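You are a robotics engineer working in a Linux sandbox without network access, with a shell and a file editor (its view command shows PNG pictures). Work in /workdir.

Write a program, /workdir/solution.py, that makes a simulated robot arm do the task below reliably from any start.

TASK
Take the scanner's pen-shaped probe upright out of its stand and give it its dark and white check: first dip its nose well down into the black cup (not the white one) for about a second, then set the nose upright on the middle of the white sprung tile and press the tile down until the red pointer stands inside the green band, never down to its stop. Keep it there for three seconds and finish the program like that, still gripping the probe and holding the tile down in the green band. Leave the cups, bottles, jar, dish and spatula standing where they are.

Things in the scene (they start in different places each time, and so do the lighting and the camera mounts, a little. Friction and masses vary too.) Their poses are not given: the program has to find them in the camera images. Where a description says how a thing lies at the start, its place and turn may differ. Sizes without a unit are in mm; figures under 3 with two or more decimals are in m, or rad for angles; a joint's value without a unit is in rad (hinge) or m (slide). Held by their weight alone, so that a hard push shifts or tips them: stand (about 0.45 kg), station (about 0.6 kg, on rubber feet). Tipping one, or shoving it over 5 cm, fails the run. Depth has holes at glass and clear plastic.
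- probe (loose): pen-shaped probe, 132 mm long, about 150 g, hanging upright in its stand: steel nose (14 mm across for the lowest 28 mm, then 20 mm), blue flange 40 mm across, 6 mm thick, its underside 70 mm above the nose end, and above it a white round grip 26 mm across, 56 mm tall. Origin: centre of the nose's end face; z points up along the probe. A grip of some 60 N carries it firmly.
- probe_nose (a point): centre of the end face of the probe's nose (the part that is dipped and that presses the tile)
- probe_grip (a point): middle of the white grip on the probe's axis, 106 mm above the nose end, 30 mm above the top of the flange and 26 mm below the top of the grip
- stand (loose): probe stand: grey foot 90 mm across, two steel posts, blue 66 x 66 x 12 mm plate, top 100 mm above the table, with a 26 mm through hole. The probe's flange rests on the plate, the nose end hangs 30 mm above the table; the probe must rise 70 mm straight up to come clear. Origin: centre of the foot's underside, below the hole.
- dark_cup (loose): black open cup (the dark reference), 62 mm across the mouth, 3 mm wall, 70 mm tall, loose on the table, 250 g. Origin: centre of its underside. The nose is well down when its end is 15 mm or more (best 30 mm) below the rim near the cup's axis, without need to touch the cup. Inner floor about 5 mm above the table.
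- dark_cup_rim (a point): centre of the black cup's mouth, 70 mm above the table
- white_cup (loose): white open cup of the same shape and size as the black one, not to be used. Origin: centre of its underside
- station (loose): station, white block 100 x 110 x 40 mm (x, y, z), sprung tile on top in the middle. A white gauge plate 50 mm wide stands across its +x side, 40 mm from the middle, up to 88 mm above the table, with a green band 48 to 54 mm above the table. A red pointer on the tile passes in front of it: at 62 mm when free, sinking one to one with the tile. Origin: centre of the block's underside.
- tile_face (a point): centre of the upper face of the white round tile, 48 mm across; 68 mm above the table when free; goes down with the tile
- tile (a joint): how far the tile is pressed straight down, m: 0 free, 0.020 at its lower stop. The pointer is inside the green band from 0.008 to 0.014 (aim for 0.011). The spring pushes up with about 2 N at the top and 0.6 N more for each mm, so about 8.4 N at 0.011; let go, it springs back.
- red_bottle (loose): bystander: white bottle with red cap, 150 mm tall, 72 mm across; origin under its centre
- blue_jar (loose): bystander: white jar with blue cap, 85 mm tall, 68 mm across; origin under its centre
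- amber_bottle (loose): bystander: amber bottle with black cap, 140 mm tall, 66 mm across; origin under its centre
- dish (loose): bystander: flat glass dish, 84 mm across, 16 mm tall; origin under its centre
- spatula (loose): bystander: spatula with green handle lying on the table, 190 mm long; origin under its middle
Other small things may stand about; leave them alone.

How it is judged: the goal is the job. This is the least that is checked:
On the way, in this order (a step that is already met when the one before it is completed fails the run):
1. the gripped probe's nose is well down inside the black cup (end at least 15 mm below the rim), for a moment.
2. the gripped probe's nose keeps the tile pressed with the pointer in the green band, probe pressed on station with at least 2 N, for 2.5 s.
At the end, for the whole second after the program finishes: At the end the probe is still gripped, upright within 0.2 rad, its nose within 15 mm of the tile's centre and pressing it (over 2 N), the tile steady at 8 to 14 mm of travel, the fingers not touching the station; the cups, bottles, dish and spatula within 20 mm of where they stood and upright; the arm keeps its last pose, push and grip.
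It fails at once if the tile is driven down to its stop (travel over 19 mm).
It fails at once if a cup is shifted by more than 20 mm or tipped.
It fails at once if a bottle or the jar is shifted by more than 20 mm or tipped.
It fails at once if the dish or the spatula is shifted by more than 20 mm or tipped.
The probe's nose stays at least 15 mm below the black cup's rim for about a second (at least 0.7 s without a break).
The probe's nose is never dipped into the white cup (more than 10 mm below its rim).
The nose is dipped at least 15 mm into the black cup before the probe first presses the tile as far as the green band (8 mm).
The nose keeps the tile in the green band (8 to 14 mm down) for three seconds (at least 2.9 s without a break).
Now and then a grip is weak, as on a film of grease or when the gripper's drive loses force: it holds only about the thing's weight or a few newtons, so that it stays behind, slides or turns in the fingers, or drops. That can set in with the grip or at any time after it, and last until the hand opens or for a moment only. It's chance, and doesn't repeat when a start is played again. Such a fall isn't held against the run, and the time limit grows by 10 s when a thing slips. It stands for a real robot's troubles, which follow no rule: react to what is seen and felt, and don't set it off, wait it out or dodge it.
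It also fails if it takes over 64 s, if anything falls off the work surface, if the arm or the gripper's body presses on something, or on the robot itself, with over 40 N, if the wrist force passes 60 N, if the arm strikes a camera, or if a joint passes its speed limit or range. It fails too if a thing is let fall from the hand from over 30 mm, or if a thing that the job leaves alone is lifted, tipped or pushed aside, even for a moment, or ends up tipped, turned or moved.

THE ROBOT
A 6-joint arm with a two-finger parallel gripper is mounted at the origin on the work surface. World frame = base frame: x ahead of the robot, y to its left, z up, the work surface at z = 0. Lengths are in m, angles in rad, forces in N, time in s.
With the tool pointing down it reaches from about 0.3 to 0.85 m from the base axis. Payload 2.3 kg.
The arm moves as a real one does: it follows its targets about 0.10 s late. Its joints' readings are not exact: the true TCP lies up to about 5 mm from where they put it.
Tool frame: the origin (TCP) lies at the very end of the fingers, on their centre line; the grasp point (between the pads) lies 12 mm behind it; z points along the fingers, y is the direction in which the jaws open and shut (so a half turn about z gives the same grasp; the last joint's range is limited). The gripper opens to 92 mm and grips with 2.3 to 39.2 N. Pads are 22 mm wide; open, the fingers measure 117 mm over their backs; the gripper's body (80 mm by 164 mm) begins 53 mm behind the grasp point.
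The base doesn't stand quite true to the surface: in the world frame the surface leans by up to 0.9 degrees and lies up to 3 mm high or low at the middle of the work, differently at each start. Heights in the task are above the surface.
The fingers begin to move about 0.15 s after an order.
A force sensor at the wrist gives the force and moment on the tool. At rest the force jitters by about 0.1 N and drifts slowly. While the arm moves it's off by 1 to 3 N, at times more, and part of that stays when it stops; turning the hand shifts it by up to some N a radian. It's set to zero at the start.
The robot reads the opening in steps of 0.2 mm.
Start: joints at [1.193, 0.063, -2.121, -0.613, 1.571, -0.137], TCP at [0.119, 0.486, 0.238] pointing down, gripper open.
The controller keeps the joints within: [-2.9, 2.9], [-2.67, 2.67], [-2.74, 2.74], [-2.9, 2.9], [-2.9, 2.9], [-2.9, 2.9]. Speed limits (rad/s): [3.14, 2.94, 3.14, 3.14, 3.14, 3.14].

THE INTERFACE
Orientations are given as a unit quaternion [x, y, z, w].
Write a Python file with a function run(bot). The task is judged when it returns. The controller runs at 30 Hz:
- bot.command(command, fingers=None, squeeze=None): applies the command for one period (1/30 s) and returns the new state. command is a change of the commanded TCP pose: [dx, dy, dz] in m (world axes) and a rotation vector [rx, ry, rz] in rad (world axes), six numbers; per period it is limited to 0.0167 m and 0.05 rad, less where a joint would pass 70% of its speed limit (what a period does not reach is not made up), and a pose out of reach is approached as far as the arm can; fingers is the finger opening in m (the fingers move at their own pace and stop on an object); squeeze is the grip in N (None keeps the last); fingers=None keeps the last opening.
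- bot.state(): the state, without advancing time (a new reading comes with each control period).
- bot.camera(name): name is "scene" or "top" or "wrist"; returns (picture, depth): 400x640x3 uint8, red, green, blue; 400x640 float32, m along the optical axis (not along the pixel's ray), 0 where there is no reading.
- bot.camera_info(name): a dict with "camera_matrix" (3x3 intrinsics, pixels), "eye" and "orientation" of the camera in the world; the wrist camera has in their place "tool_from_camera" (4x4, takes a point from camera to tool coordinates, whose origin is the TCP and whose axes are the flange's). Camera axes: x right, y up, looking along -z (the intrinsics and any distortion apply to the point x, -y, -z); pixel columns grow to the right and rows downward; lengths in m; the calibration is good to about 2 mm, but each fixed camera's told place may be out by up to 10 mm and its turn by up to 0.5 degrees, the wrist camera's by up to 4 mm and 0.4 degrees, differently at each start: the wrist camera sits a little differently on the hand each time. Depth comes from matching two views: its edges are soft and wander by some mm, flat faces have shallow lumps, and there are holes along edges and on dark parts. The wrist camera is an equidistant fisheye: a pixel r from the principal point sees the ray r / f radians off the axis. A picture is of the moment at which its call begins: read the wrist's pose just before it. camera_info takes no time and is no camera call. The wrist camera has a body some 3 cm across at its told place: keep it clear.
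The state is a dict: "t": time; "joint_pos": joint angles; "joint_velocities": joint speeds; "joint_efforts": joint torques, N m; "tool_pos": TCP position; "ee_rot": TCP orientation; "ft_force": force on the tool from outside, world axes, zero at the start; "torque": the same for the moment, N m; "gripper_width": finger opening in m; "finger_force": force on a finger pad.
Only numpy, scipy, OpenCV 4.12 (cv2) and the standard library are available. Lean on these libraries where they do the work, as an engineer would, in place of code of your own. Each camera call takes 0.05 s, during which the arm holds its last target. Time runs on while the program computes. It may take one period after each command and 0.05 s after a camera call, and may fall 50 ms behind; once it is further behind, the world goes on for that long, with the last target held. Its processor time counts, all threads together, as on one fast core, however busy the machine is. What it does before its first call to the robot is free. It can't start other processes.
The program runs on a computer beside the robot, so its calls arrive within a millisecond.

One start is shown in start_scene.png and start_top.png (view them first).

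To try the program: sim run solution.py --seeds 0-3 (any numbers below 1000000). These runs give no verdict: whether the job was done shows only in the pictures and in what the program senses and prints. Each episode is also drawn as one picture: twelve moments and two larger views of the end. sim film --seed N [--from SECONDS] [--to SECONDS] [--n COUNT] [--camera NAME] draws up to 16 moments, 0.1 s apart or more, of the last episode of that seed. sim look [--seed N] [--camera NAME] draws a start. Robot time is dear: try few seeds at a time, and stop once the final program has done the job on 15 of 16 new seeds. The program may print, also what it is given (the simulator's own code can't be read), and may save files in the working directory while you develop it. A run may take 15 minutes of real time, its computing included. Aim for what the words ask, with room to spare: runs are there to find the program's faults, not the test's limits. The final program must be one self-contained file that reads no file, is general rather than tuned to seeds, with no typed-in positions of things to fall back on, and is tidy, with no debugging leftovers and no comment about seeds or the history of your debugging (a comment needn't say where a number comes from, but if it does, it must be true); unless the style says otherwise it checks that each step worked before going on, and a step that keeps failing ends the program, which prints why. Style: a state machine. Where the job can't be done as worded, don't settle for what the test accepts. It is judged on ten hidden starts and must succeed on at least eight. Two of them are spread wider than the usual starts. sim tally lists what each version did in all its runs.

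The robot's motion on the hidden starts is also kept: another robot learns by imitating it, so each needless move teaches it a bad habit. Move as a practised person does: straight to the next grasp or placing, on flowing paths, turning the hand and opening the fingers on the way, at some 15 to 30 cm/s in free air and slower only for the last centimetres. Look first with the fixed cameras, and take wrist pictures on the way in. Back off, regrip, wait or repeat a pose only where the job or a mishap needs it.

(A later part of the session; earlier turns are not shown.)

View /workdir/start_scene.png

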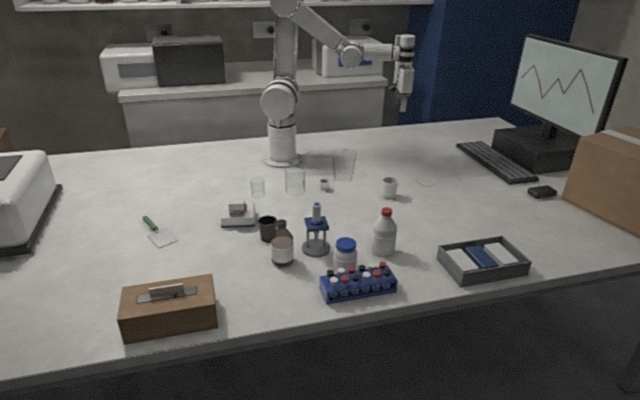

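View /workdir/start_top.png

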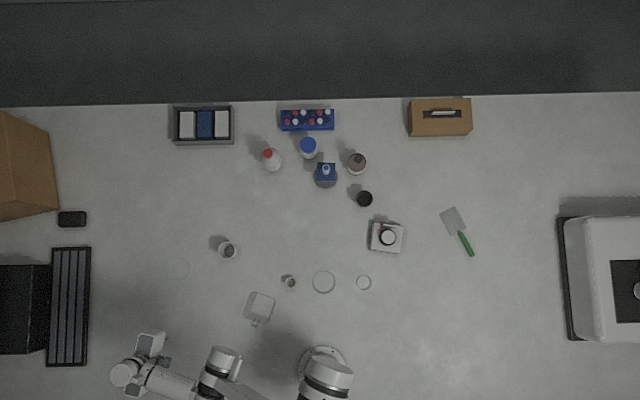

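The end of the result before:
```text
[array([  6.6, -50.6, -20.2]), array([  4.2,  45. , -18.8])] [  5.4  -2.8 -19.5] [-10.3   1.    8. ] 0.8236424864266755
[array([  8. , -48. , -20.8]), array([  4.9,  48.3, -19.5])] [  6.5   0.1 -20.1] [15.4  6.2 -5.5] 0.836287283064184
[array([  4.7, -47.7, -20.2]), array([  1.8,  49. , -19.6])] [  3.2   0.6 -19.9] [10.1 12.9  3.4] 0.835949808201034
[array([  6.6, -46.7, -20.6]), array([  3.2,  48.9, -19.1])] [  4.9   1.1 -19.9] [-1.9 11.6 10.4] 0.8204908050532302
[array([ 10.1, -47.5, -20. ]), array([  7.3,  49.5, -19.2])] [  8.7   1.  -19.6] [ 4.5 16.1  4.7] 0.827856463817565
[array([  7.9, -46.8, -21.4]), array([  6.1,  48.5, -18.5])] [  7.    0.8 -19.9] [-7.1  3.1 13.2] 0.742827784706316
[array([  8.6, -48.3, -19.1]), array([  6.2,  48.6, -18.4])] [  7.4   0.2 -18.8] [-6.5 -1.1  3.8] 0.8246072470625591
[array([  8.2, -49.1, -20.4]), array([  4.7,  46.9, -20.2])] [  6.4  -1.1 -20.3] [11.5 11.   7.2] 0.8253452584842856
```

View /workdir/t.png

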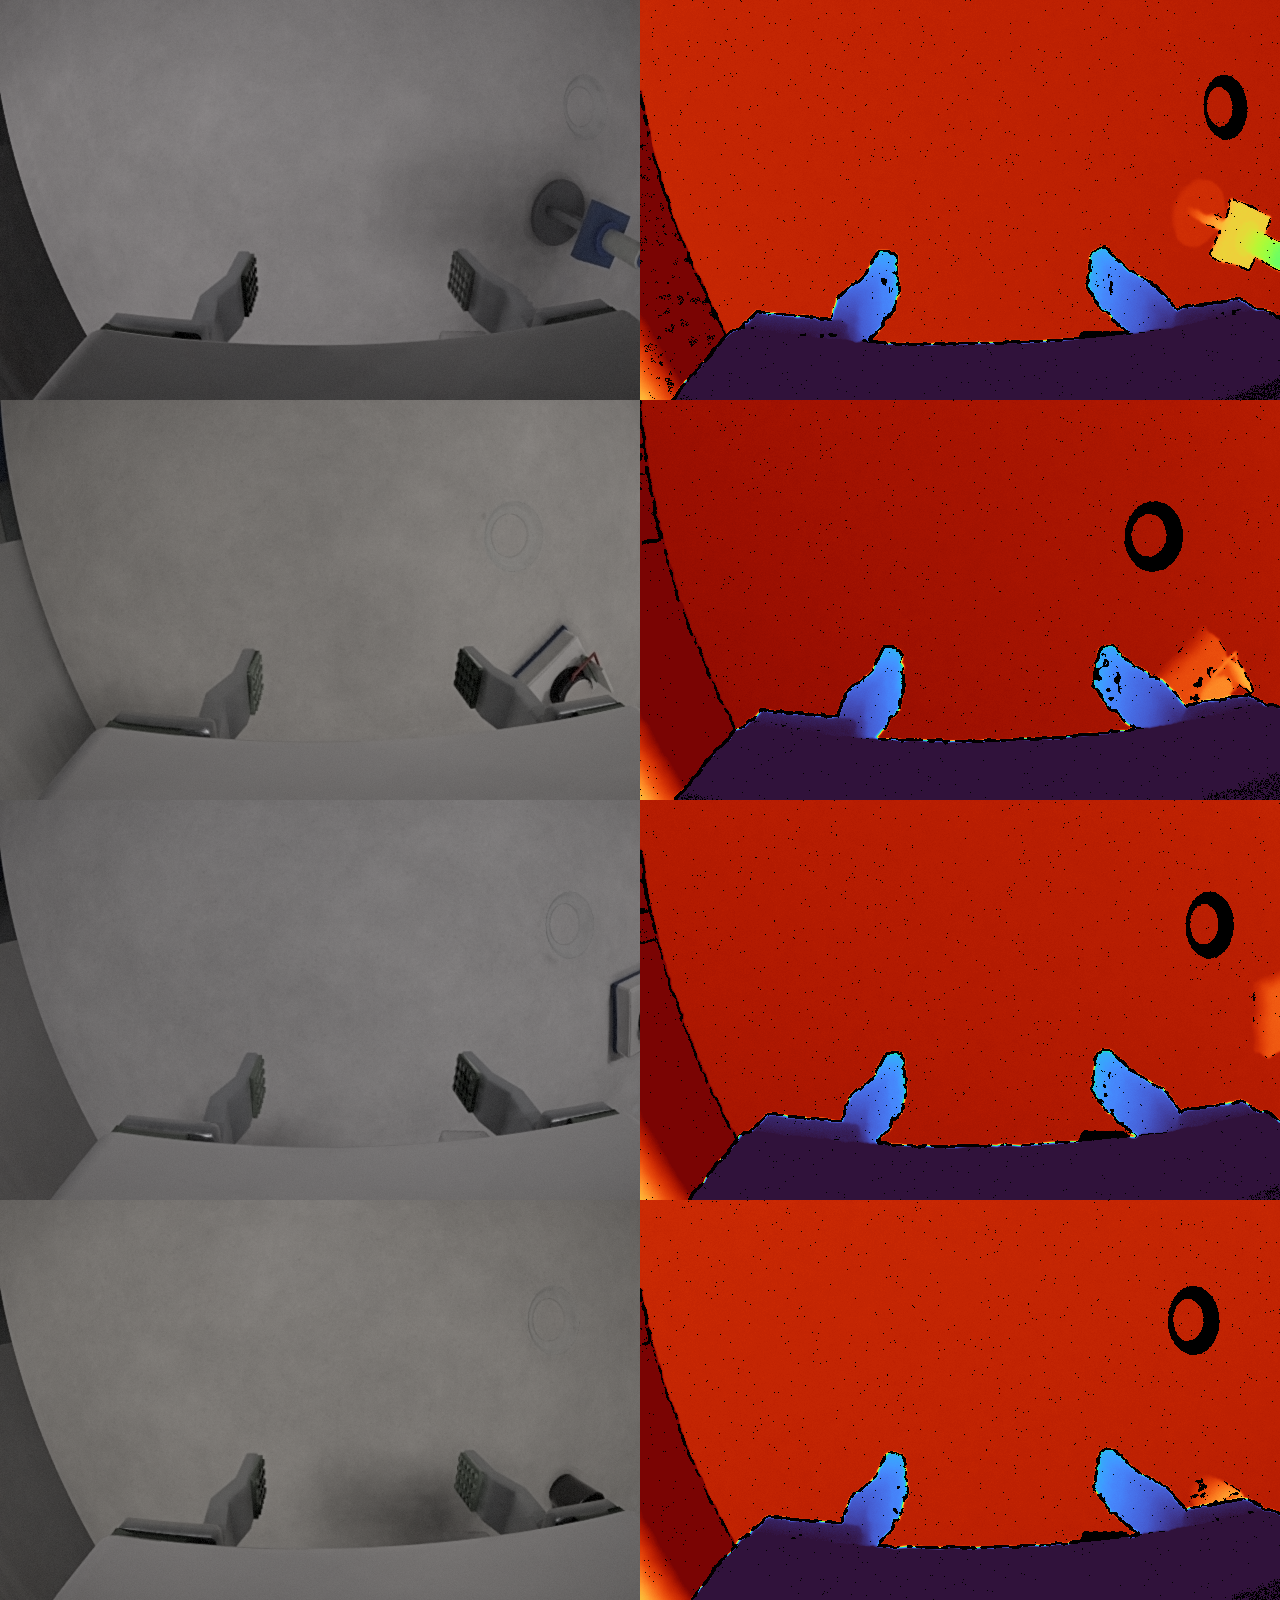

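```bash
cd /workdir; cat > ex.py <<'E'
import numpy as np, cv2, pickle, os, time
from scipy.spatial.transform import Rotation
CELL=.003
GX,GY=np.meshgrid(np.arange(0,.95,CELL),np.arange(-.8,.8,CELL),indexing='ij')
def ring(mask,r0,r1):
    n=int(r1/CELL)+1;r=np.hypot(*np.mgrid[-n:n+1,-n:n+1])*CELL
    k=((r>=r0)&(r<=r1)).astype('f4')
    return cv2.filter2D(mask.astype('f4'),-1,k/k.sum())
def survey(im,d,inf):
    K=inf['camera_matrix'];v,u=np.mgrid[:400,:640];R=Rotation.from_quat(inf['orientation']).as_matrix()
    P=np.stack([(u-K[0,2])/K[0,0]*d,-(v-K[1,2])/K[1,1]*d,-d],-1)@R.T+inf['eye']
    m=(d>0)&(abs(P[...,2])<.03)&(P[...,0]>.2)&(P[...,0]<.8)&(abs(P[...,1])<.6)
    for k in range(3):
        c=np.linalg.lstsq(np.c_[P[m][:,:2],np.ones(m.sum())],P[m][:,2],rcond=None)[0]
        h=P[...,2]-P[...,:2]@c[:2]-c[2]; m&=abs(h)<.012
    h[d==0]=np.nan;tab=np.median(im[m],0);col=(im/tab).astype('f4')
    def lev(z):
        p=(np.stack([GX,GY,GX*c[0]+GY*c[1]+c[2]+z],-1)-inf['eye'])@R
        uu=(K[0,2]-K[0,0]*p[...,0]/p[...,2]).astype('f4');vv=(K[1,2]+K[1,1]*p[...,1]/p[...,2]).astype('f4')
        return cv2.remap(col,uu,vv,cv2.INTER_LINEAR),cv2.remap(h.astype('f4'),uu,vv,cv2.INTER_NEAREST)
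    C,H=lev(.1);blue=C[...,2]>1.25*C[...,0]+.03
    s=ring(blue&(H>.085),.018,.032)*ring(lev(.16)[1]>.125,0,.011)
    C,H=lev(.068);g=C.mean(-1)
    cup=ring((g<.55)&~(H>.085),0,.027)*ring(g>.55,.038,.046)*ring(~(H<.02),.022,.03)
    t=ring((abs(H-.066)<.012)&(g>.7),0,.018)*ring(abs(lev(.04)[1]-.042)<.014,.034,.046)
    out=[]
    for S in(s,cup,t):
        S=cv2.GaussianBlur(S,(0,0),1)*(np.hypot(GX,GY)>.27)*(np.hypot(GX,GY)<.88)
        i=np.unravel_index(S.argmax(),S.shape);xy=np.array([GX[i],GY[i]])
        out.append((xy,S[i],S[np.hypot(GX-xy[0],GY-xy[1])>.06].max()))
    return out,c
def run(bot):
    log=[];pics=[]
    im,d=bot.camera('top');inf=bot.camera_info('top');out,c=survey(im,d,inf);print(out)
    winf=bot.camera_info('wrist');K=winf['camera_matrix'];v,u=np.mgrid[:400,:640]
    a=(u-K[0,2])/K[0,0];b=(v-K[1,2])/K[1,1];r=np.hypot(a,b);s=np.tan(r)/r
    T=winf['tool_from_camera'];rays=(np.stack([a*s,-b*s,-np.ones_like(s)],-1)@T[:3,:3].T).astype('f4');eye=T[:3,3].copy()
    cmd=bot.state()['tool_pos'].copy()
    def pic(tag):
        st=bot.state();i,dd=bot.camera('wrist');pics.append((tag,st,i,dd));P=rays*dd[...,None]+eye
        return P,P@Rotation.from_quat(st['ee_rot']).as_matrix().T+st['tool_pos'],i,dd
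    def go(p,T,f=None,tag=''):
        nonlocal cmd
        p0=cmd.copy();n=int(T*30)
        for k in range(1,n+1):
            x=k/n;q=p0+(np.array(p)-p0)*(x*x*(3-2*x));st=bot.command(np.r_[q-cmd,0,0,0],fingers=f,squeeze=39.2);cmd=q;log.append((tag,cmd.copy(),st))
    P,W,i,dd=pic('start')
    mid=np.mean([np.median(P[(dd>0)&(P[...,2]>-.03)&(P[...,2]<.01)&(abs(P[...,0])<.025)&(abs(P[...,1]-sg*.05)<.025)],0) for sg in(-1,1)],0)
    eye[:2]-=mid[:2]-[.0062,0]
    sx=out[0][0];go([*(sx+[-.02,.07]),.238],2.6,.056,'go');pic('far');go([*sx,.21],.7);go(cmd,.2);P,W,i,dd=pic('above')
    q=W[(dd>0)&(np.hypot(*(W[...,:2]-sx).transpose(2,0,1))<.04)&(P[...,2]>.01)]
    top=np.percentile(q[:,2],98);xy=q[q[:,2]>top-.004][:,:2].mean(0);print(xy-sx,top);z0=top-.162;off=xy-sx
    go([*xy,z0+.18],.5);pic('near');go([*xy,z0+.116],.7,tag='down');go(cmd,.2);pic('atgrip');go(cmd,.8,0.,'close');pic('gripped')
    go([*xy,z0+.14],.4,tag='lift');pic('lift1');go([*xy,z0+.27],.8,tag='lift');pic('lift2')
    cu=out[1][0]+off;go([*cu,z0+.27],2,tag='carry');pic('cup1');go([*cu,z0+.19],.6);pic('cup2');go([*cu,z0+.126],.6);go(cmd,.3);pic('cup3');go([*cu,z0+.27],.8)
    t=out[2][0]+off;zt=z0+(t-xy)@c[:2];go([*t,zt+.27],2,tag='carry');pic('tile1');go([*t,zt+.19],.6);pic('tile2');go([*t,zt+.165],.5,tag='pre');go(cmd,.2,tag='pre');pic('tile3')
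    for k in range(44): go(cmd-[0,0,.0005],1/30+1e-6,tag='press')
    go(cmd,1,tag='hold');pic('tile4');go(cmd,1,tag='hold')
    pickle.dump(dict(log=log,pics=pics,top=(im,d,inf),winf=winf,eye=eye,out=out,z0=z0,xy=xy),open(f'/workdir/d/ex_{int(sx[0]*1000)}.pk','wb'))
if __name__=='__main__':
    for i in range(8):
        o=pickle.load(open(f'd/cap{i}.pk','rb'));t=time.time();r=survey(*o['top'][0],o['top'][1])[0]
        print([(np.round(a,3).tolist(),round(float(b),2),round(float(c),2)) for a,b,c in r],time.time()-t)
E
python ex.py
```

```text
[([0.39, 0.391], 0.85, 0.0), ([0.498, -0.2], 0.81, 0.67), ([0.528, -0.317], 0.9, 0.14)] 0.30600666999816895
[([0.519, 0.079], 0.71, 0.0), ([0.615, -0.194], 0.8, 0.43), ([0.39, 0.265], 0.89, 0.1)] 0.26236772537231445
[([0.477, 0.151], 0.61, 0.0), ([0.681, -0.065], 0.83, 0.74), ([0.567, 0.352], 0.92, 0.04)] 0.2614903450012207
[([0.687, 0.01], 0.83, 0.0), ([0.414, 0.253], 0.82, 0.33), ([0.516, -0.176], 0.93, 0.04)] 0.23112034797668457
[([0.552, -0.281], 0.73, 0.0), ([0.48, 0.148], 0.74, 0.59), ([0.519, 0.034], 0.76, 0.07)] 0.2483975887298584
[([0.651, -0.131], 0.7, 0.0), ([0.522, 0.037], 0.85, 0.33), ([0.522, 0.334], 0.92, 0.06)] 0.2346818447113037
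[([0.603, 0.25], 0.75, 0.0), ([0.669, -0.143], 0.81, 0.44), ([0.468, 0.193], 0.87, 0.13)] 0.2382216453552246
[([0.591, -0.008], 0.76, 0.0), ([0.528, 0.226], 0.76, 0.36), ([0.483, -0.383], 0.89, 0.13)] 0.23483824729919434
```

```bash
cd /workdir; sim run ex.py --seeds 1-2; ls pics d
```

```text
seed 1: ran (20.2 s, 0.13 s of it while the program computed)
  peaks (forces smoothed over 0.04 s; joint_speed as a share of its limit): {'wrist_N': 10.12, 'joint_speed': 0.31}
  printed:
    [(array([0.393, 0.391]), np.float32(0.8072457), np.float32(5.1705065e-17)), (array([ 0.498, -0.2  ]), np.float32(0.7964219), np.float32(0.67035145)), (array([ 0.525, -0.317]), np.float32(0.9339105), np.float32(0.11548848))]
    [ 0.00715808 -0.01502354] 0.16884732887557674
seed 2: ran (20.22 s, 0.15 s of it while the program computed)
  peaks (forces smoothed over 0.04 s; joint_speed as a share of its limit): {'wrist_N': 6.83, 'joint_speed': 0.29}
  printed:
    [(array([0.477, 0.154]), np.float32(0.5854055), np.float32(1.2021771e-17)), (array([ 0.681, -0.065]), np.float32(0.83930135), np.float32(0.73676413)), (array([0.567, 0.352]), np.float32(0.9146184), np.float32(0.040673047))]
    [-0.00497095 -0.00017576] 0.16525135510428965
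seed 1 drawn, picture: /workdir/pics/film_10_1.png
seed 2 drawn, picture: /workdir/pics/film_10_2.png
2 run
d:
cap0.pk
cap1.pk
cap2.pk
cap3.pk
cap4.pk
cap5.pk
cap6.pk
cap7.pk
ex_393.pk
ex_477.pk

pics:
film_10_1.png
film_10_2.png
```

```bash
cd /workdir; cat > v4.py <<'E'
import pickle,numpy as np,cv2
np.set_printoptions(precision=2,suppress=True,linewidth=150)
for f in ['393','477']:
    o=pickle.load(open(f'd/ex_{f}.pk','rb'))
    L=[]
    for tag,st,i,d in o['pics'][1:]:
        x=np.ascontiguousarray(i[90:370,200:520,::-1]);x=cv2.resize(x,None,fx=1.25,fy=1.25);cv2.putText(x,tag,(5,20),0,.7,(0,255,255));L.append(x)
    L+=[L[0]*0]*(15-len(L))
    cv2.imwrite(f'w{f}.png',np.vstack([np.hstack(L[k:k+5]) for k in(0,5,10)]))
    for k,(tag,c,st) in enumerate(o['log']):
        if (tag in('close','lift','pre','press') and k%3==0) or (tag in('hold','carry') and k%12==0): print(tag,round(st['t'],2),(st['tool_pos']-c)*1e3,round(1e3*(st['tool_pos'][2]-o['z0']),1),st['ft_force'],st['torque'],round(st['gripper_width']*1e3,1),round(st['finger_force'],1))
E
python v4.py
```

View /workdir/w393.png

View /workdir/pics/film_10_2.png

```text
close 5.37 [0.38 0.27 1.31] 117.3 [0.06 0.28 0.32] [-0.    0.    0.01] 56.0 0.0
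close 5.47 [0.43 0.32 1.54] 117.5 [-0.    0.36  0.3 ] [-0.01 -0.01 -0.  ] 56.0 0.0
close 5.57 [0.43 0.33 1.56] 117.6 [0.16 0.42 0.45] [ 0.02  0.   -0.01] 49.7 0.0
close 5.67 [0.44 0.32 1.53] 117.5 [-0.02  0.16  0.34] [ 0.   -0.01 -0.01] 37.6 0.0
close 5.77 [0.4  0.27 1.3 ] 117.3 [-0.28  0.31  2.18] [0.02 0.12 0.  ] 25.4 39.4
close 5.87 [0.47 0.35 1.3 ] 117.3 [-0.2  -0.32  3.72] [-0.08  0.17  0.01] 25.2 39.2
close 5.97 [0.52 0.45 1.3 ] 117.3 [-0.42 -0.5   3.91] [-0.14  0.1   0.  ] 25.2 39.2
close 6.07 [0.58 0.56 1.33] 117.3 [-0.13 -0.73  4.64] [-0.15  0.12  0.01] 25.2 39.2
lift 6.22 [0.58 0.63 0.82] 117.3 [-0.23 -0.68  5.21] [-0.18  0.11  0.01] 25.2 39.2
lift 6.32 [ 0.25  0.45 -4.91] 117.3 [0.09 0.63 0.47] [ 0.07 -0.06 -0.  ] 25.2 39.2
lift 6.42 [ -1.45  -0.75 -10.88] 120.1 [-0.07  0.7  -1.86] [0.   0.03 0.01] 25.2 39.2
lift 6.52 [-0.6  -0.07 -7.47] 130.8 [-0.02 -0.5  -1.73] [ 0.    0.02 -0.  ] 25.2 39.2
lift 6.67 [1.57 1.55 3.42] 144.1 [-0.08  0.05 -0.15] [ 0.02 -0.02 -0.01] 25.2 39.2
lift 6.77 [ 0.12  0.47 -6.57] 143.1 [ 0.03 -0.18 -1.67] [ 0.03 -0.01  0.  ] 25.2 39.2
lift 6.87 [ -2.08  -1.15 -19.79] 146.9 [ 1.52  1.39 -3.29] [ 0.08 -0.1  -0.  ] 25.2 39.2
lift 6.97 [ -1.87  -0.96 -24.66] 164.2 [-1.92  1.29 -1.13] [ 0.01 -0.01  0.  ] 25.2 39.2
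lift 7.07 [ -0.94  -0.28 -24.27] 188.8 [ 0.87 -0.95 -1.77] [ 0.01 -0.01 -0.01] 25.2 39.2
lift 7.17 [ -0.31   0.16 -21.49] 214.8 [-0.95  2.4  -2.15] [ 0.  0. -0.] 25.2 39.2
lift 7.27 [  0.12   0.5  -16.46] 239.0 [ 0.08 -1.63 -1.88] [-0.    0.01 -0.01] 25.2 39.2
lift 7.37 [ 0.58  0.83 -8.8 ] 258.6 [-1.24 -0.47  0.  ] [ 0.01 -0.   -0.01] 25.2 39.2
carry 7.82 [-4.42 20.07 -2.24] 267.8 [-1.76  1.4   0.78] [0.07 0.   0.  ] 25.2 39.2
carry 8.22 [-7.29 36.72 -0.16] 269.8 [ 0.57  2.28 -4.1 ] [ 0.04  0.01 -0.  ] 25.2 39.2
carry 8.62 [-8.05 40.93  0.79] 270.8 [ 0.93  2.4  -3.92] [-0.   -0.01  0.01] 25.2 39.2
carry 9.02 [-7.72 32.09 -0.67] 269.3 [-0.79 -1.59 -3.53] [-0.04 -0.   -0.  ] 25.2 39.2
carry 9.42 [-2.74  9.25 -0.59] 269.4 [-0.36  0.28 -2.44] [-0.07 -0.01 -0.  ] 25.2 39.2
carry 11.97 [ 1.62 -0.3   2.63] 272.6 [ 1.14 -1.16 -0.39] [ 0.01 -0.   -0.01] 25.2 39.2
carry 12.37 [-1.23  6.21 -0.46] 268.7 [-0.16 -0.23 -1.96] [0.01 0.01 0.  ] 25.2 39.2
carry 12.77 [-1.57  7.89  0.97] 268.5 [-1.01 -0.67 -0.57] [0.01 0.   0.  ] 25.2 39.2
carry 13.17 [-1.53  7.97  1.12] 266.7 [-0.03  1.12 -0.42] [-0.01  0.    0.  ] 25.2 39.2
carry 13.57 [-0.97  5.62  0.99] 265.0 [ 0.2  -0.25 -1.01] [-0.01  0.01  0.01] 25.2 39.2
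pre 14.67 [-1.2   1.58 -1.99] 181.1 [ 0.25  0.28 -2.54] [ 0.01  0.   -0.  ] 25.2 39.2
pre 14.77 [0.02 0.66 3.41] 182.4 [ 0.33  0.46 -1.99] [ 0.01  0.02 -0.01] 25.2 39.2
pre 14.87 [ 1.64 -0.63 10.85] 183.0 [-0.   -0.06 -0.31] [-0.01  0.01  0.  ] 25.2 39.2
pre 14.97 [ 1.32 -0.37 10.89] 175.8 [-0.18 -0.65 -0.52] [-0.01 -0.02  0.  ] 25.2 39.2
pre 15.07 [0.01 0.64 5.54] 165.2 [ 0.24  0.16 -1.1 ] [0.01 0.01 0.01] 25.2 39.2
pre 15.17 [-0.59  1.14 -0.19] 158.2 [-0.22 -0.2  -2.4 ] [-0.    0.    0.01] 25.2 39.2
pre 15.27 [-0.36  0.92 -1.05] 157.4 [ 0.13  0.68 -1.73] [-0.01 -0.01  0.  ] 25.2 39.2
press 15.42 [-0.04  0.72  0.78] 158.7 [ 0.49 -0.04 -1.4 ] [-0.01 -0.01 -0.  ] 25.2 39.2
press 15.52 [0.35 0.42 2.85] 159.3 [ 0.23  0.39 -1.5 ] [ 0.    0.01 -0.  ] 25.2 39.2
press 15.62 [ 0.86 -0.03  4.03] 158.9 [-0.11 -0.06 -1.74] [-0.02  0.    0.01] 25.2 39.2
press 15.72 [0.76 0.07 3.44] 156.9 [-0.07  0.39 -2.1 ] [0.01 0.01 0.01] 25.2 39.2
press 15.82 [0.46 0.3  2.59] 154.5 [-0.23  0.37 -0.15] [0.01 0.04 0.  ] 25.2 39.2
press 15.92 [0.59 0.19 2.82] 153.2 [-0.41  0.67  1.08] [0.05 0.14 0.01] 25.2 39.2
press 16.02 [0.66 0.14 3.  ] 151.9 [-0.78  0.3   2.36] [0.06 0.17 0.  ] 25.2 39.2
press 16.12 [0.63 0.17 2.96] 150.4 [-0.82 -0.17  2.87] [0.05 0.12 0.  ] 25.2 39.2
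press 16.22 [0.64 0.18 2.92] 148.8 [-1.01  0.11  4.01] [ 0.04  0.13 -0.  ] 25.2 39.2
press 16.32 [0.62 0.14 2.92] 147.3 [-0.19  0.88  5.16] [ 0.05  0.16 -0.01] 25.2 39.2
press 16.42 [0.63 0.14 2.9 ] 145.8 [-0.71  0.37  5.76] [ 0.06  0.19 -0.  ] 25.2 39.2
press 16.52 [0.68 0.06 3.06] 144.5 [-1.48  0.52  6.57] [0.12 0.31 0.01] 25.2 39.2
press 16.62 [0.73 0.01 3.19] 143.1 [-1.11  0.99  7.65] [0.17 0.44 0.  ] 25.2 39.2
press 16.72 [ 0.81 -0.08  3.39] 141.8 [-1.73  1.12  8.48] [0.17 0.45 0.01] 25.2 39.2
press 16.82 [ 0.95 -0.2   3.64] 140.6 [-1.85  1.13  8.88] [ 0.19  0.47 -0.  ] 25.2 39.2
hold 16.92 [ 1.05 -0.25  2.86] 139.3 [-1.21  0.9   9.93] [0.21 0.49 0.  ] 25.2 39.2
hold 17.32 [ 1.06 -0.27  2.27] 138.7 [-1.83  1.05 10.16] [0.21 0.52 0.  ] 25.2 39.2
hold 17.72 [ 1.05 -0.29  2.26] 138.7 [-1.8   1.07 10.03] [0.22 0.52 0.  ] 25.2 39.2
hold 18.17 [ 1.07 -0.28  2.28] 138.7 [-1.84  1.02 10.15] [ 0.21  0.52 -0.01] 25.2 39.2
hold 18.57 [ 1.06 -0.29  2.29] 138.7 [-1.92  1.11 10.29] [ 0.2   0.51 -0.01] 25.2 39.2
close 5.38 [0.23 0.26 1.01] 117.0 [-0.38  0.13 -0.12] [-0.01 -0.01 -0.  ] 56.0 0.0
close 5.48 [0.3  0.25 1.23] 117.2 [-0.39  0.22  0.2 ] [ 0.   -0.01  0.01] 56.0 0.0
close 5.58 [0.3  0.23 1.21] 117.2 [-0.49  0.05  0.5 ] [-0.01 -0.01  0.  ] 49.7 0.0
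close 5.68 [0.23 0.24 0.99] 117.0 [-0.05 -0.31  0.22] [-0.01 -0.    0.  ] 37.6 0.0
close 5.78 [0.16 0.22 0.64] 116.6 [-0.5  -0.08  2.41] [0.02 0.03 0.01] 25.4 39.4
close 5.88 [0.22 0.21 0.65] 116.6 [-1.22 -0.57  4.19] [-0.06  0.2  -0.  ] 25.2 39.2
close 5.98 [0.24 0.22 0.65] 116.7 [-1.58 -0.51  5.32] [-0.07  0.25 -0.  ] 25.2 39.2
close 6.08 [0.24 0.23 0.62] 116.6 [-1.89 -0.75  6.5 ] [-0.09  0.31 -0.  ] 25.2 39.2
lift 6.23 [0.23 0.22 0.15] 116.6 [-1.81 -0.62  6.54] [-0.08  0.31 -0.  ] 25.2 39.2
lift 6.33 [-0.14  0.16 -5.57] 116.6 [0.66 0.07 0.28] [ 0.02 -0.15  0.  ] 25.2 39.2
lift 6.43 [ -2.06  -0.19 -11.28] 119.7 [ 0.19 -0.13 -3.13] [ 0.01  0.02 -0.  ] 25.2 39.2
lift 6.53 [-0.93  0.03 -8.01] 130.2 [ 2.35 -1.03 -2.02] [ 0.01 -0.01 -0.  ] 25.2 39.2
lift 6.68 [1.38 0.42 1.87] 142.5 [ 0.11  0.02 -2.03] [ 0.01 -0.02  0.  ] 25.2 39.2
lift 6.78 [-0.28  0.13 -7.82] 141.8 [ 1.03 -0.07 -2.96] [ 0.02 -0.   -0.  ] 25.2 39.2
lift 6.88 [ -3.02  -0.36 -20.8 ] 145.9 [ 1.23 -0.39 -1.97] [ 0.01 -0.08  0.  ] 25.2 39.2
lift 6.98 [ -2.74  -0.32 -25.72] 163.2 [ 1.12 -1.17 -1.53] [ 0.   -0.02 -0.  ] 25.2 39.2
lift 7.08 [ -1.56  -0.09 -25.36] 187.7 [ 0.11  0.33 -1.33] [ 0.   -0.01 -0.  ] 25.2 39.2
lift 7.18 [ -0.67   0.08 -22.46] 213.8 [ 0.82 -0.5  -1.54] [ 0.01 -0.02 -0.01] 25.2 39.2
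lift 7.28 [ -0.04   0.17 -17.39] 238.0 [-0.19 -1.31  0.63] [ 0.01  0.   -0.  ] 25.2 39.2
lift 7.38 [ 0.56  0.31 -9.74] 257.7 [-1.    0.08 -1.47] [ 0.01  0.   -0.  ] 25.2 39.2
carry 7.83 [-8.05  7.8  -2.01] 268.0 [-1.06 -1.99 -2.24] [0.02 0.02 0.01] 25.2 39.2
carry 8.23 [-12.2   13.15  -0.16] 269.8 [-0.34 -0.07 -1.52] [ 0.02  0.01 -0.01] 25.2 39.2
carry 8.63 [-13.47  14.31  -0.41] 269.6 [ 1.09 -1.02 -2.96] [ 0.01  0.01 -0.01] 25.2 39.2
carry 9.03 [-10.25  10.59  -0.88] 269.1 [-0.53 -0.18 -2.4 ] [-0.02 -0.02  0.01] 25.2 39.2
carry 9.43 [-2.52  2.22 -1.08] 268.9 [ 1.46  0.41 -1.1 ] [-0.03 -0.02 -0.01] 25.2 39.2
carry 11.98 [ 1.8  -0.55  2.49] 272.5 [-0.44  0.4   0.39] [-0.02  0.    0.  ] 25.2 39.2
carry 12.38 [  4.26 -17.13  -1.87] 268.5 [-0.28 -0.01 -1.31] [-0.04 -0.02 -0.01] 25.2 39.2
carry 12.78 [  6.79 -26.14   0.15] 271.2 [ 2.07  1.7  -1.34] [-0.02 -0.   -0.  ] 25.2 39.2
carry 13.18 [  6.29 -26.6    0.24] 272.2 [ 1.37 -1.68 -3.63] [ 0.03 -0.    0.  ] 25.2 39.2
carry 13.58 [  3.63 -17.67   0.66] 273.3 [-0.81 -1.29 -3.37] [ 0.05  0.02 -0.01] 25.2 39.2
pre 14.68 [-1.67 -0.59 -2.62] 190.0 [ 0.06 -0.28 -2.84] [ 0.    0.02 -0.01] 25.2 39.2
pre 14.78 [-0.33  0.07  2.7 ] 191.2 [-0.6   0.08 -1.68] [ 0.01 -0.    0.01] 25.2 39.2
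pre 14.88 [ 1.52  0.96 10.16] 191.8 [-0.01 -0.07 -1.27] [ 0.01 -0.02 -0.  ] 25.2 39.2
pre 14.98 [ 1.28  0.86 10.42] 184.8 [-1.39 -0.43 -1.33] [ 0.01 -0.01 -0.01] 25.2 39.2
pre 15.08 [-0.18  0.16  5.02] 174.1 [-0.83  0.12 -1.61] [ 0.    0.01 -0.  ] 25.2 39.2
pre 15.18 [-0.87 -0.2  -0.79] 167.1 [-0.58  0.69 -2.46] [ 0.01 -0.01 -0.  ] 25.2 39.2
pre 15.28 [-0.6  -0.06 -1.66] 166.2 [-0.17  0.1  -1.29] [ 0.02 -0.03 -0.01] 25.2 39.2
press 15.43 [-0.28  0.05  0.07] 167.5 [ 0.23 -0.09 -1.42] [ 0.   -0.01 -0.  ] 25.2 39.2
press 15.53 [0.14 0.26 2.14] 168.0 [-0.22 -0.1  -1.72] [ 0.    0.   -0.01] 25.2 39.2
press 15.63 [0.75 0.58 3.51] 167.9 [-0.17  0.17 -1.34] [ 0.01 -0.02  0.  ] 25.2 39.2
press 15.73 [0.69 0.54 2.99] 165.9 [ 0.27  0.1  -1.08] [ 0.01 -0.   -0.01] 25.2 39.2
press 15.83 [0.23 0.3  1.92] 163.3 [-0.26  0.38 -1.54] [0.02 0.   0.  ] 25.2 39.2
press 15.93 [0.05 0.21 1.53] 161.4 [ 0.33  0.51 -1.42] [ 0.   -0.02  0.  ] 25.2 39.2
press 16.03 [0.09 0.27 1.6 ] 160.0 [-0.04 -0.41 -1.19] [-0.   -0.03  0.01] 25.2 39.2
press 16.13 [0.11 0.27 1.7 ] 158.6 [-0.5   0.1  -1.79] [ 0.01 -0.01  0.02] 25.2 39.2
press 16.23 [0.36 0.36 2.08] 157.5 [ 0.15 -0.71  1.08] [-0.01  0.13 -0.01] 25.2 39.2
press 16.33 [0.44 0.44 2.31] 156.2 [-0.08 -0.17  1.73] [-0.03  0.18  0.01] 25.2 39.2
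press 16.43 [0.45 0.45 2.31] 154.7 [-0.31 -0.22  2.  ] [-0.02  0.16 -0.  ] 25.2 39.2
press 16.53 [0.48 0.44 2.32] 153.2 [-0.41 -0.62  3.1 ] [-0.02  0.16 -0.  ] 25.2 39.2
press 16.63 [0.46 0.45 2.28] 151.7 [-1.04  0.18  4.02] [-0.01  0.18 -0.  ] 25.2 39.2
press 16.73 [0.5  0.45 2.33] 150.2 [-0.9  -0.71  4.95] [-0.01  0.17 -0.01] 25.2 39.2
press 16.83 [0.5  0.48 2.35] 148.8 [-0.73 -0.51  5.86] [-0.02  0.21 -0.01] 25.2 39.2
hold 16.93 [0.56 0.49 1.5 ] 147.4 [-1.22 -0.87  6.92] [-0.02  0.26 -0.01] 25.2 39.2
hold 17.33 [0.58 0.51 0.95] 146.9 [-1.14 -0.3   6.46] [-0.01  0.31 -0.  ] 25.2 39.2
hold 17.73 [0.6  0.52 0.97] 146.9 [-1.01 -0.44  6.61] [-0.01  0.3   0.01] 25.2 39.2
hold 18.18 [0.59 0.53 0.93] 146.8 [-1.04 -0.39  6.53] [-0.02  0.31 -0.  ] 25.2 39.2
hold 18.58 [0.6  0.49 0.96] 146.9 [-1.07 -0.39  6.69] [-0.01  0.28 -0.  ] 25.2 39.2
```

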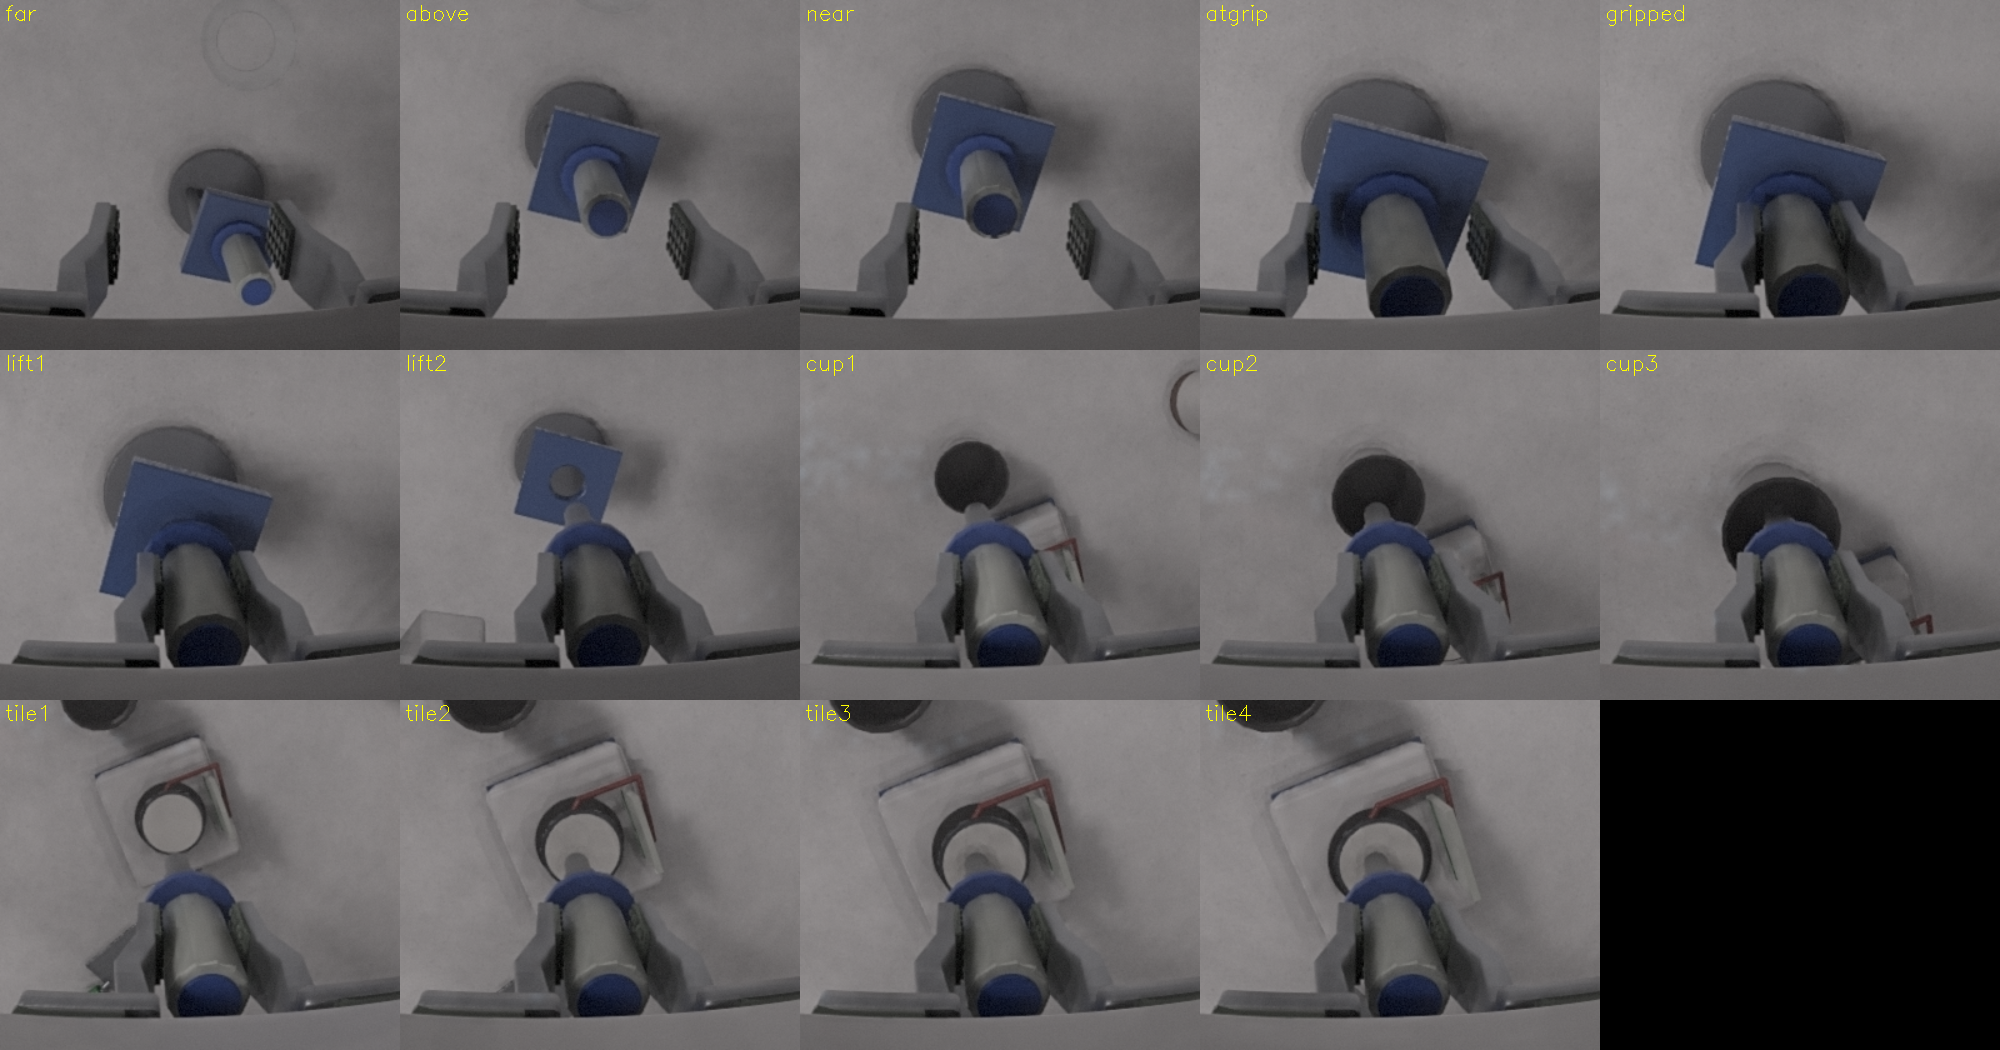

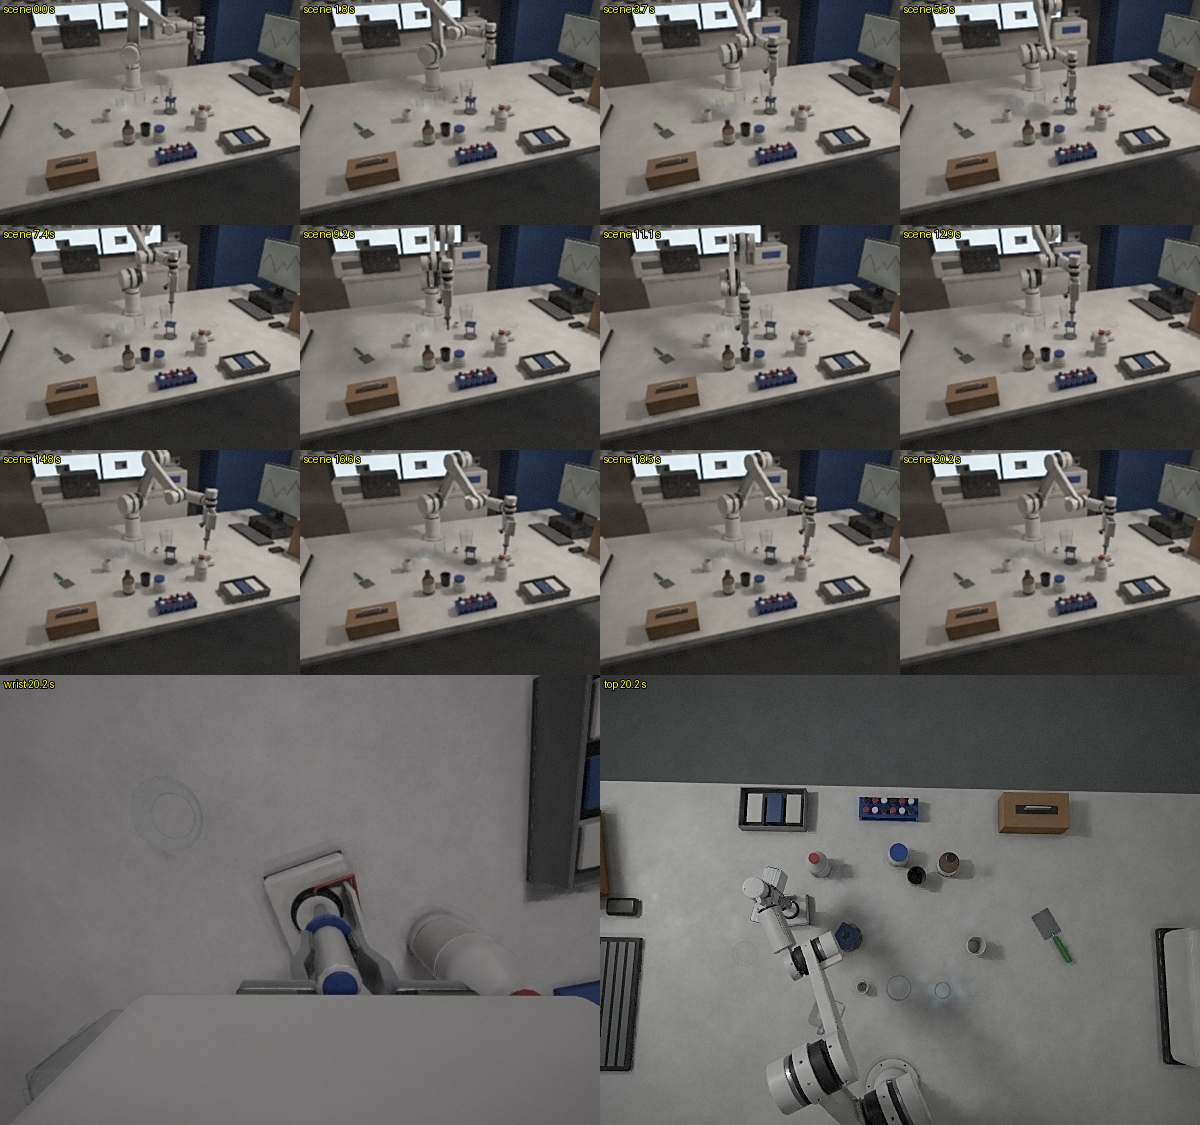

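```bash
cd /workdir; cat > v5.py <<'E'
import pickle,numpy as np,cv2
from scipy.spatial.transform import Rotation
rows=[]
for f in ['393','477']:
    o=pickle.load(open(f'd/ex_{f}.pk','rb'))
    winf=o['winf'];K=winf['camera_matrix'];v,u=np.mgrid[:400,:640]
    a=(u-K[0,2])/K[0,0];b=(v-K[1,2])/K[1,1];r=np.hypot(a,b);s=np.tan(r)/r
    T=winf['tool_from_camera'];rays=(np.stack([a*s,-b*s,-np.ones_like(s)],-1)@T[:3,:3].T)
    L=[];D=[]
    for tag,st,i,d in o['pics']:
        if tag not in('above','gripped','lift2','cup2','tile3','tile4'):continue
        P=rays*d[...,None]+o['eye'];m=(d>0)&(abs(P[...,1])<(.008 if tag!='cup2' else .012))
        c=np.full((660,330,3),255,'u1')
        for z in range(-60,160,10): cv2.line(c,(0,(z+60)*3),(330,(z+60)*3),(230,230,230) if z else (0,0,255))
        for x in range(-50,60,10): cv2.line(c,((x+55)*3,0),((x+55)*3,660),(230,230,230) if x else (0,0,255))
        for p,k in zip(P[m],i[m]): cv2.circle(c,(int((p[0]+.055)*3000),int((p[2]+.06)*3000)),1,[int(x) for x in k[::-1]],-1)
        cv2.putText(c,tag,(5,20),0,.7,(0,0,0));L.append(c)
        h=cv2.applyColorMap(np.clip((P[...,2]+.06)/.22*255,0,255).astype('u1'),cv2.COLORMAP_TURBO);h[d==0]=0
        D.append(cv2.resize(h[150:350,265:430],None,fx=2,fy=2,interpolation=0))
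    rows.append(np.hstack(L))
    if f=='393':rows.append(np.hstack(D))
cv2.imwrite('t.png',np.vstack(rows))
E
python v5.py
```

View /workdir/t.png

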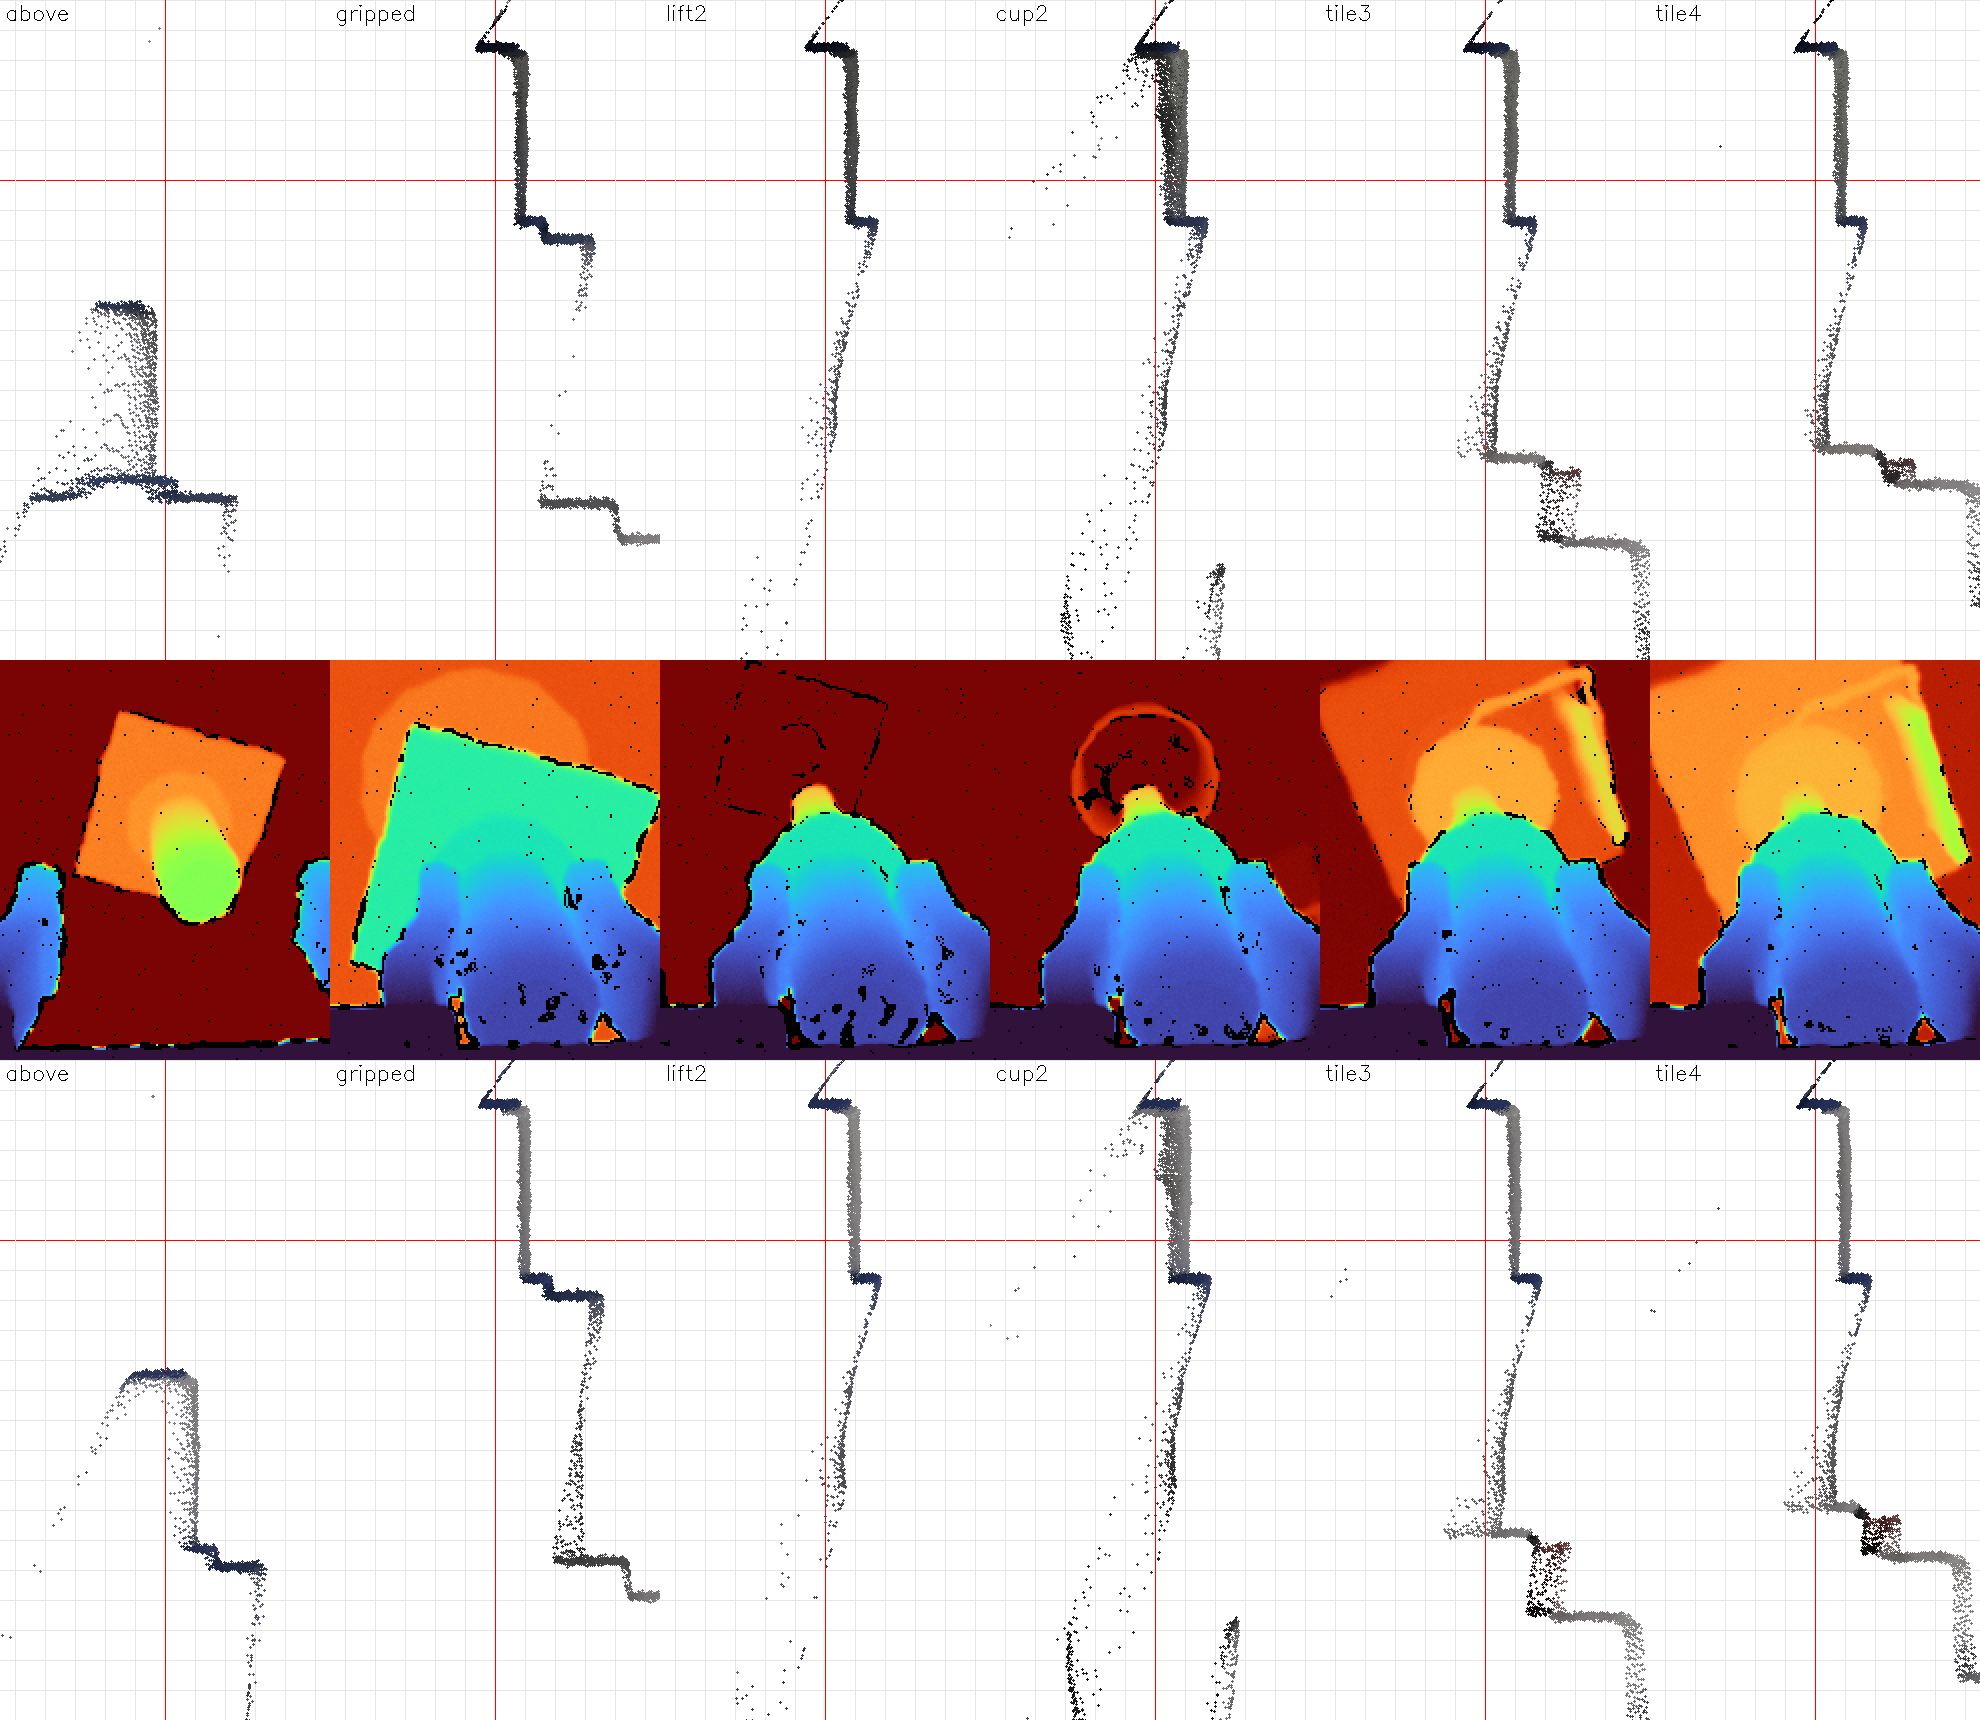

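```bash
cd /workdir; cat > kin.py <<'E'
import pickle,numpy as np
from scipy.spatial.transform import Rotation as R
S=[s for f in['393','477'] for _,_,s in pickle.load(open(f'd/ex_{f}.pk','rb'))['log']]
q=np.array([s['joint_pos'] for s in S]);p=np.array([s['tool_pos'] for s in S]);M=R.from_quat([s['ee_rot'] for s in S]).as_matrix()
B=R.from_euler('z',q[:,0:1]).as_matrix();pl=np.einsum('nji,nj->ni',B,p);zl=np.einsum('nji,nj->ni',B,M[:,:,2])
print(q.min(0),q.max(0));np.set_printoptions(precision=4,suppress=True)
print(np.linalg.lstsq(np.c_[zl[:,1],np.ones(len(q))],pl[:,1],rcond=None)[:2])
a=q[:,1];b=q[:,1]-q[:,2]
for k in(0,2):
  print(np.linalg.lstsq(np.c_[np.sin(a),np.cos(a),np.sin(b),np.cos(b),zl[:,0],np.ones(len(q))],pl[:,k],rcond=None)[:2])
print((q[:,1]-q[:,2]+q[:,3]).std(),np.polyfit(q[:,1]-q[:,2]+q[:,3],zl[:,0],1),np.polyfit(q[:,4],zl[:,1],1))
E
python kin.py
```

```text
[-0.66611216 -0.11638846 -2.28624488 -1.07284154  1.57029957 -1.99619085] [ 1.19303374  0.6721972  -1.45469841 -0.3529865   1.57095342 -0.13698334]
(array([0.2208, 0.0683]), array([0.]))
(array([ 0.3668, -0.    ,  0.3192,  0.    ,  0.2208,  0.2111]), array([0.]))
(array([0.    , 0.3668, 0.    , 0.3192, 0.2111, 0.0561]), array([0.]))
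0.0038633924725846565 [-1.      1.5708] [ 1.     -1.5708]
```

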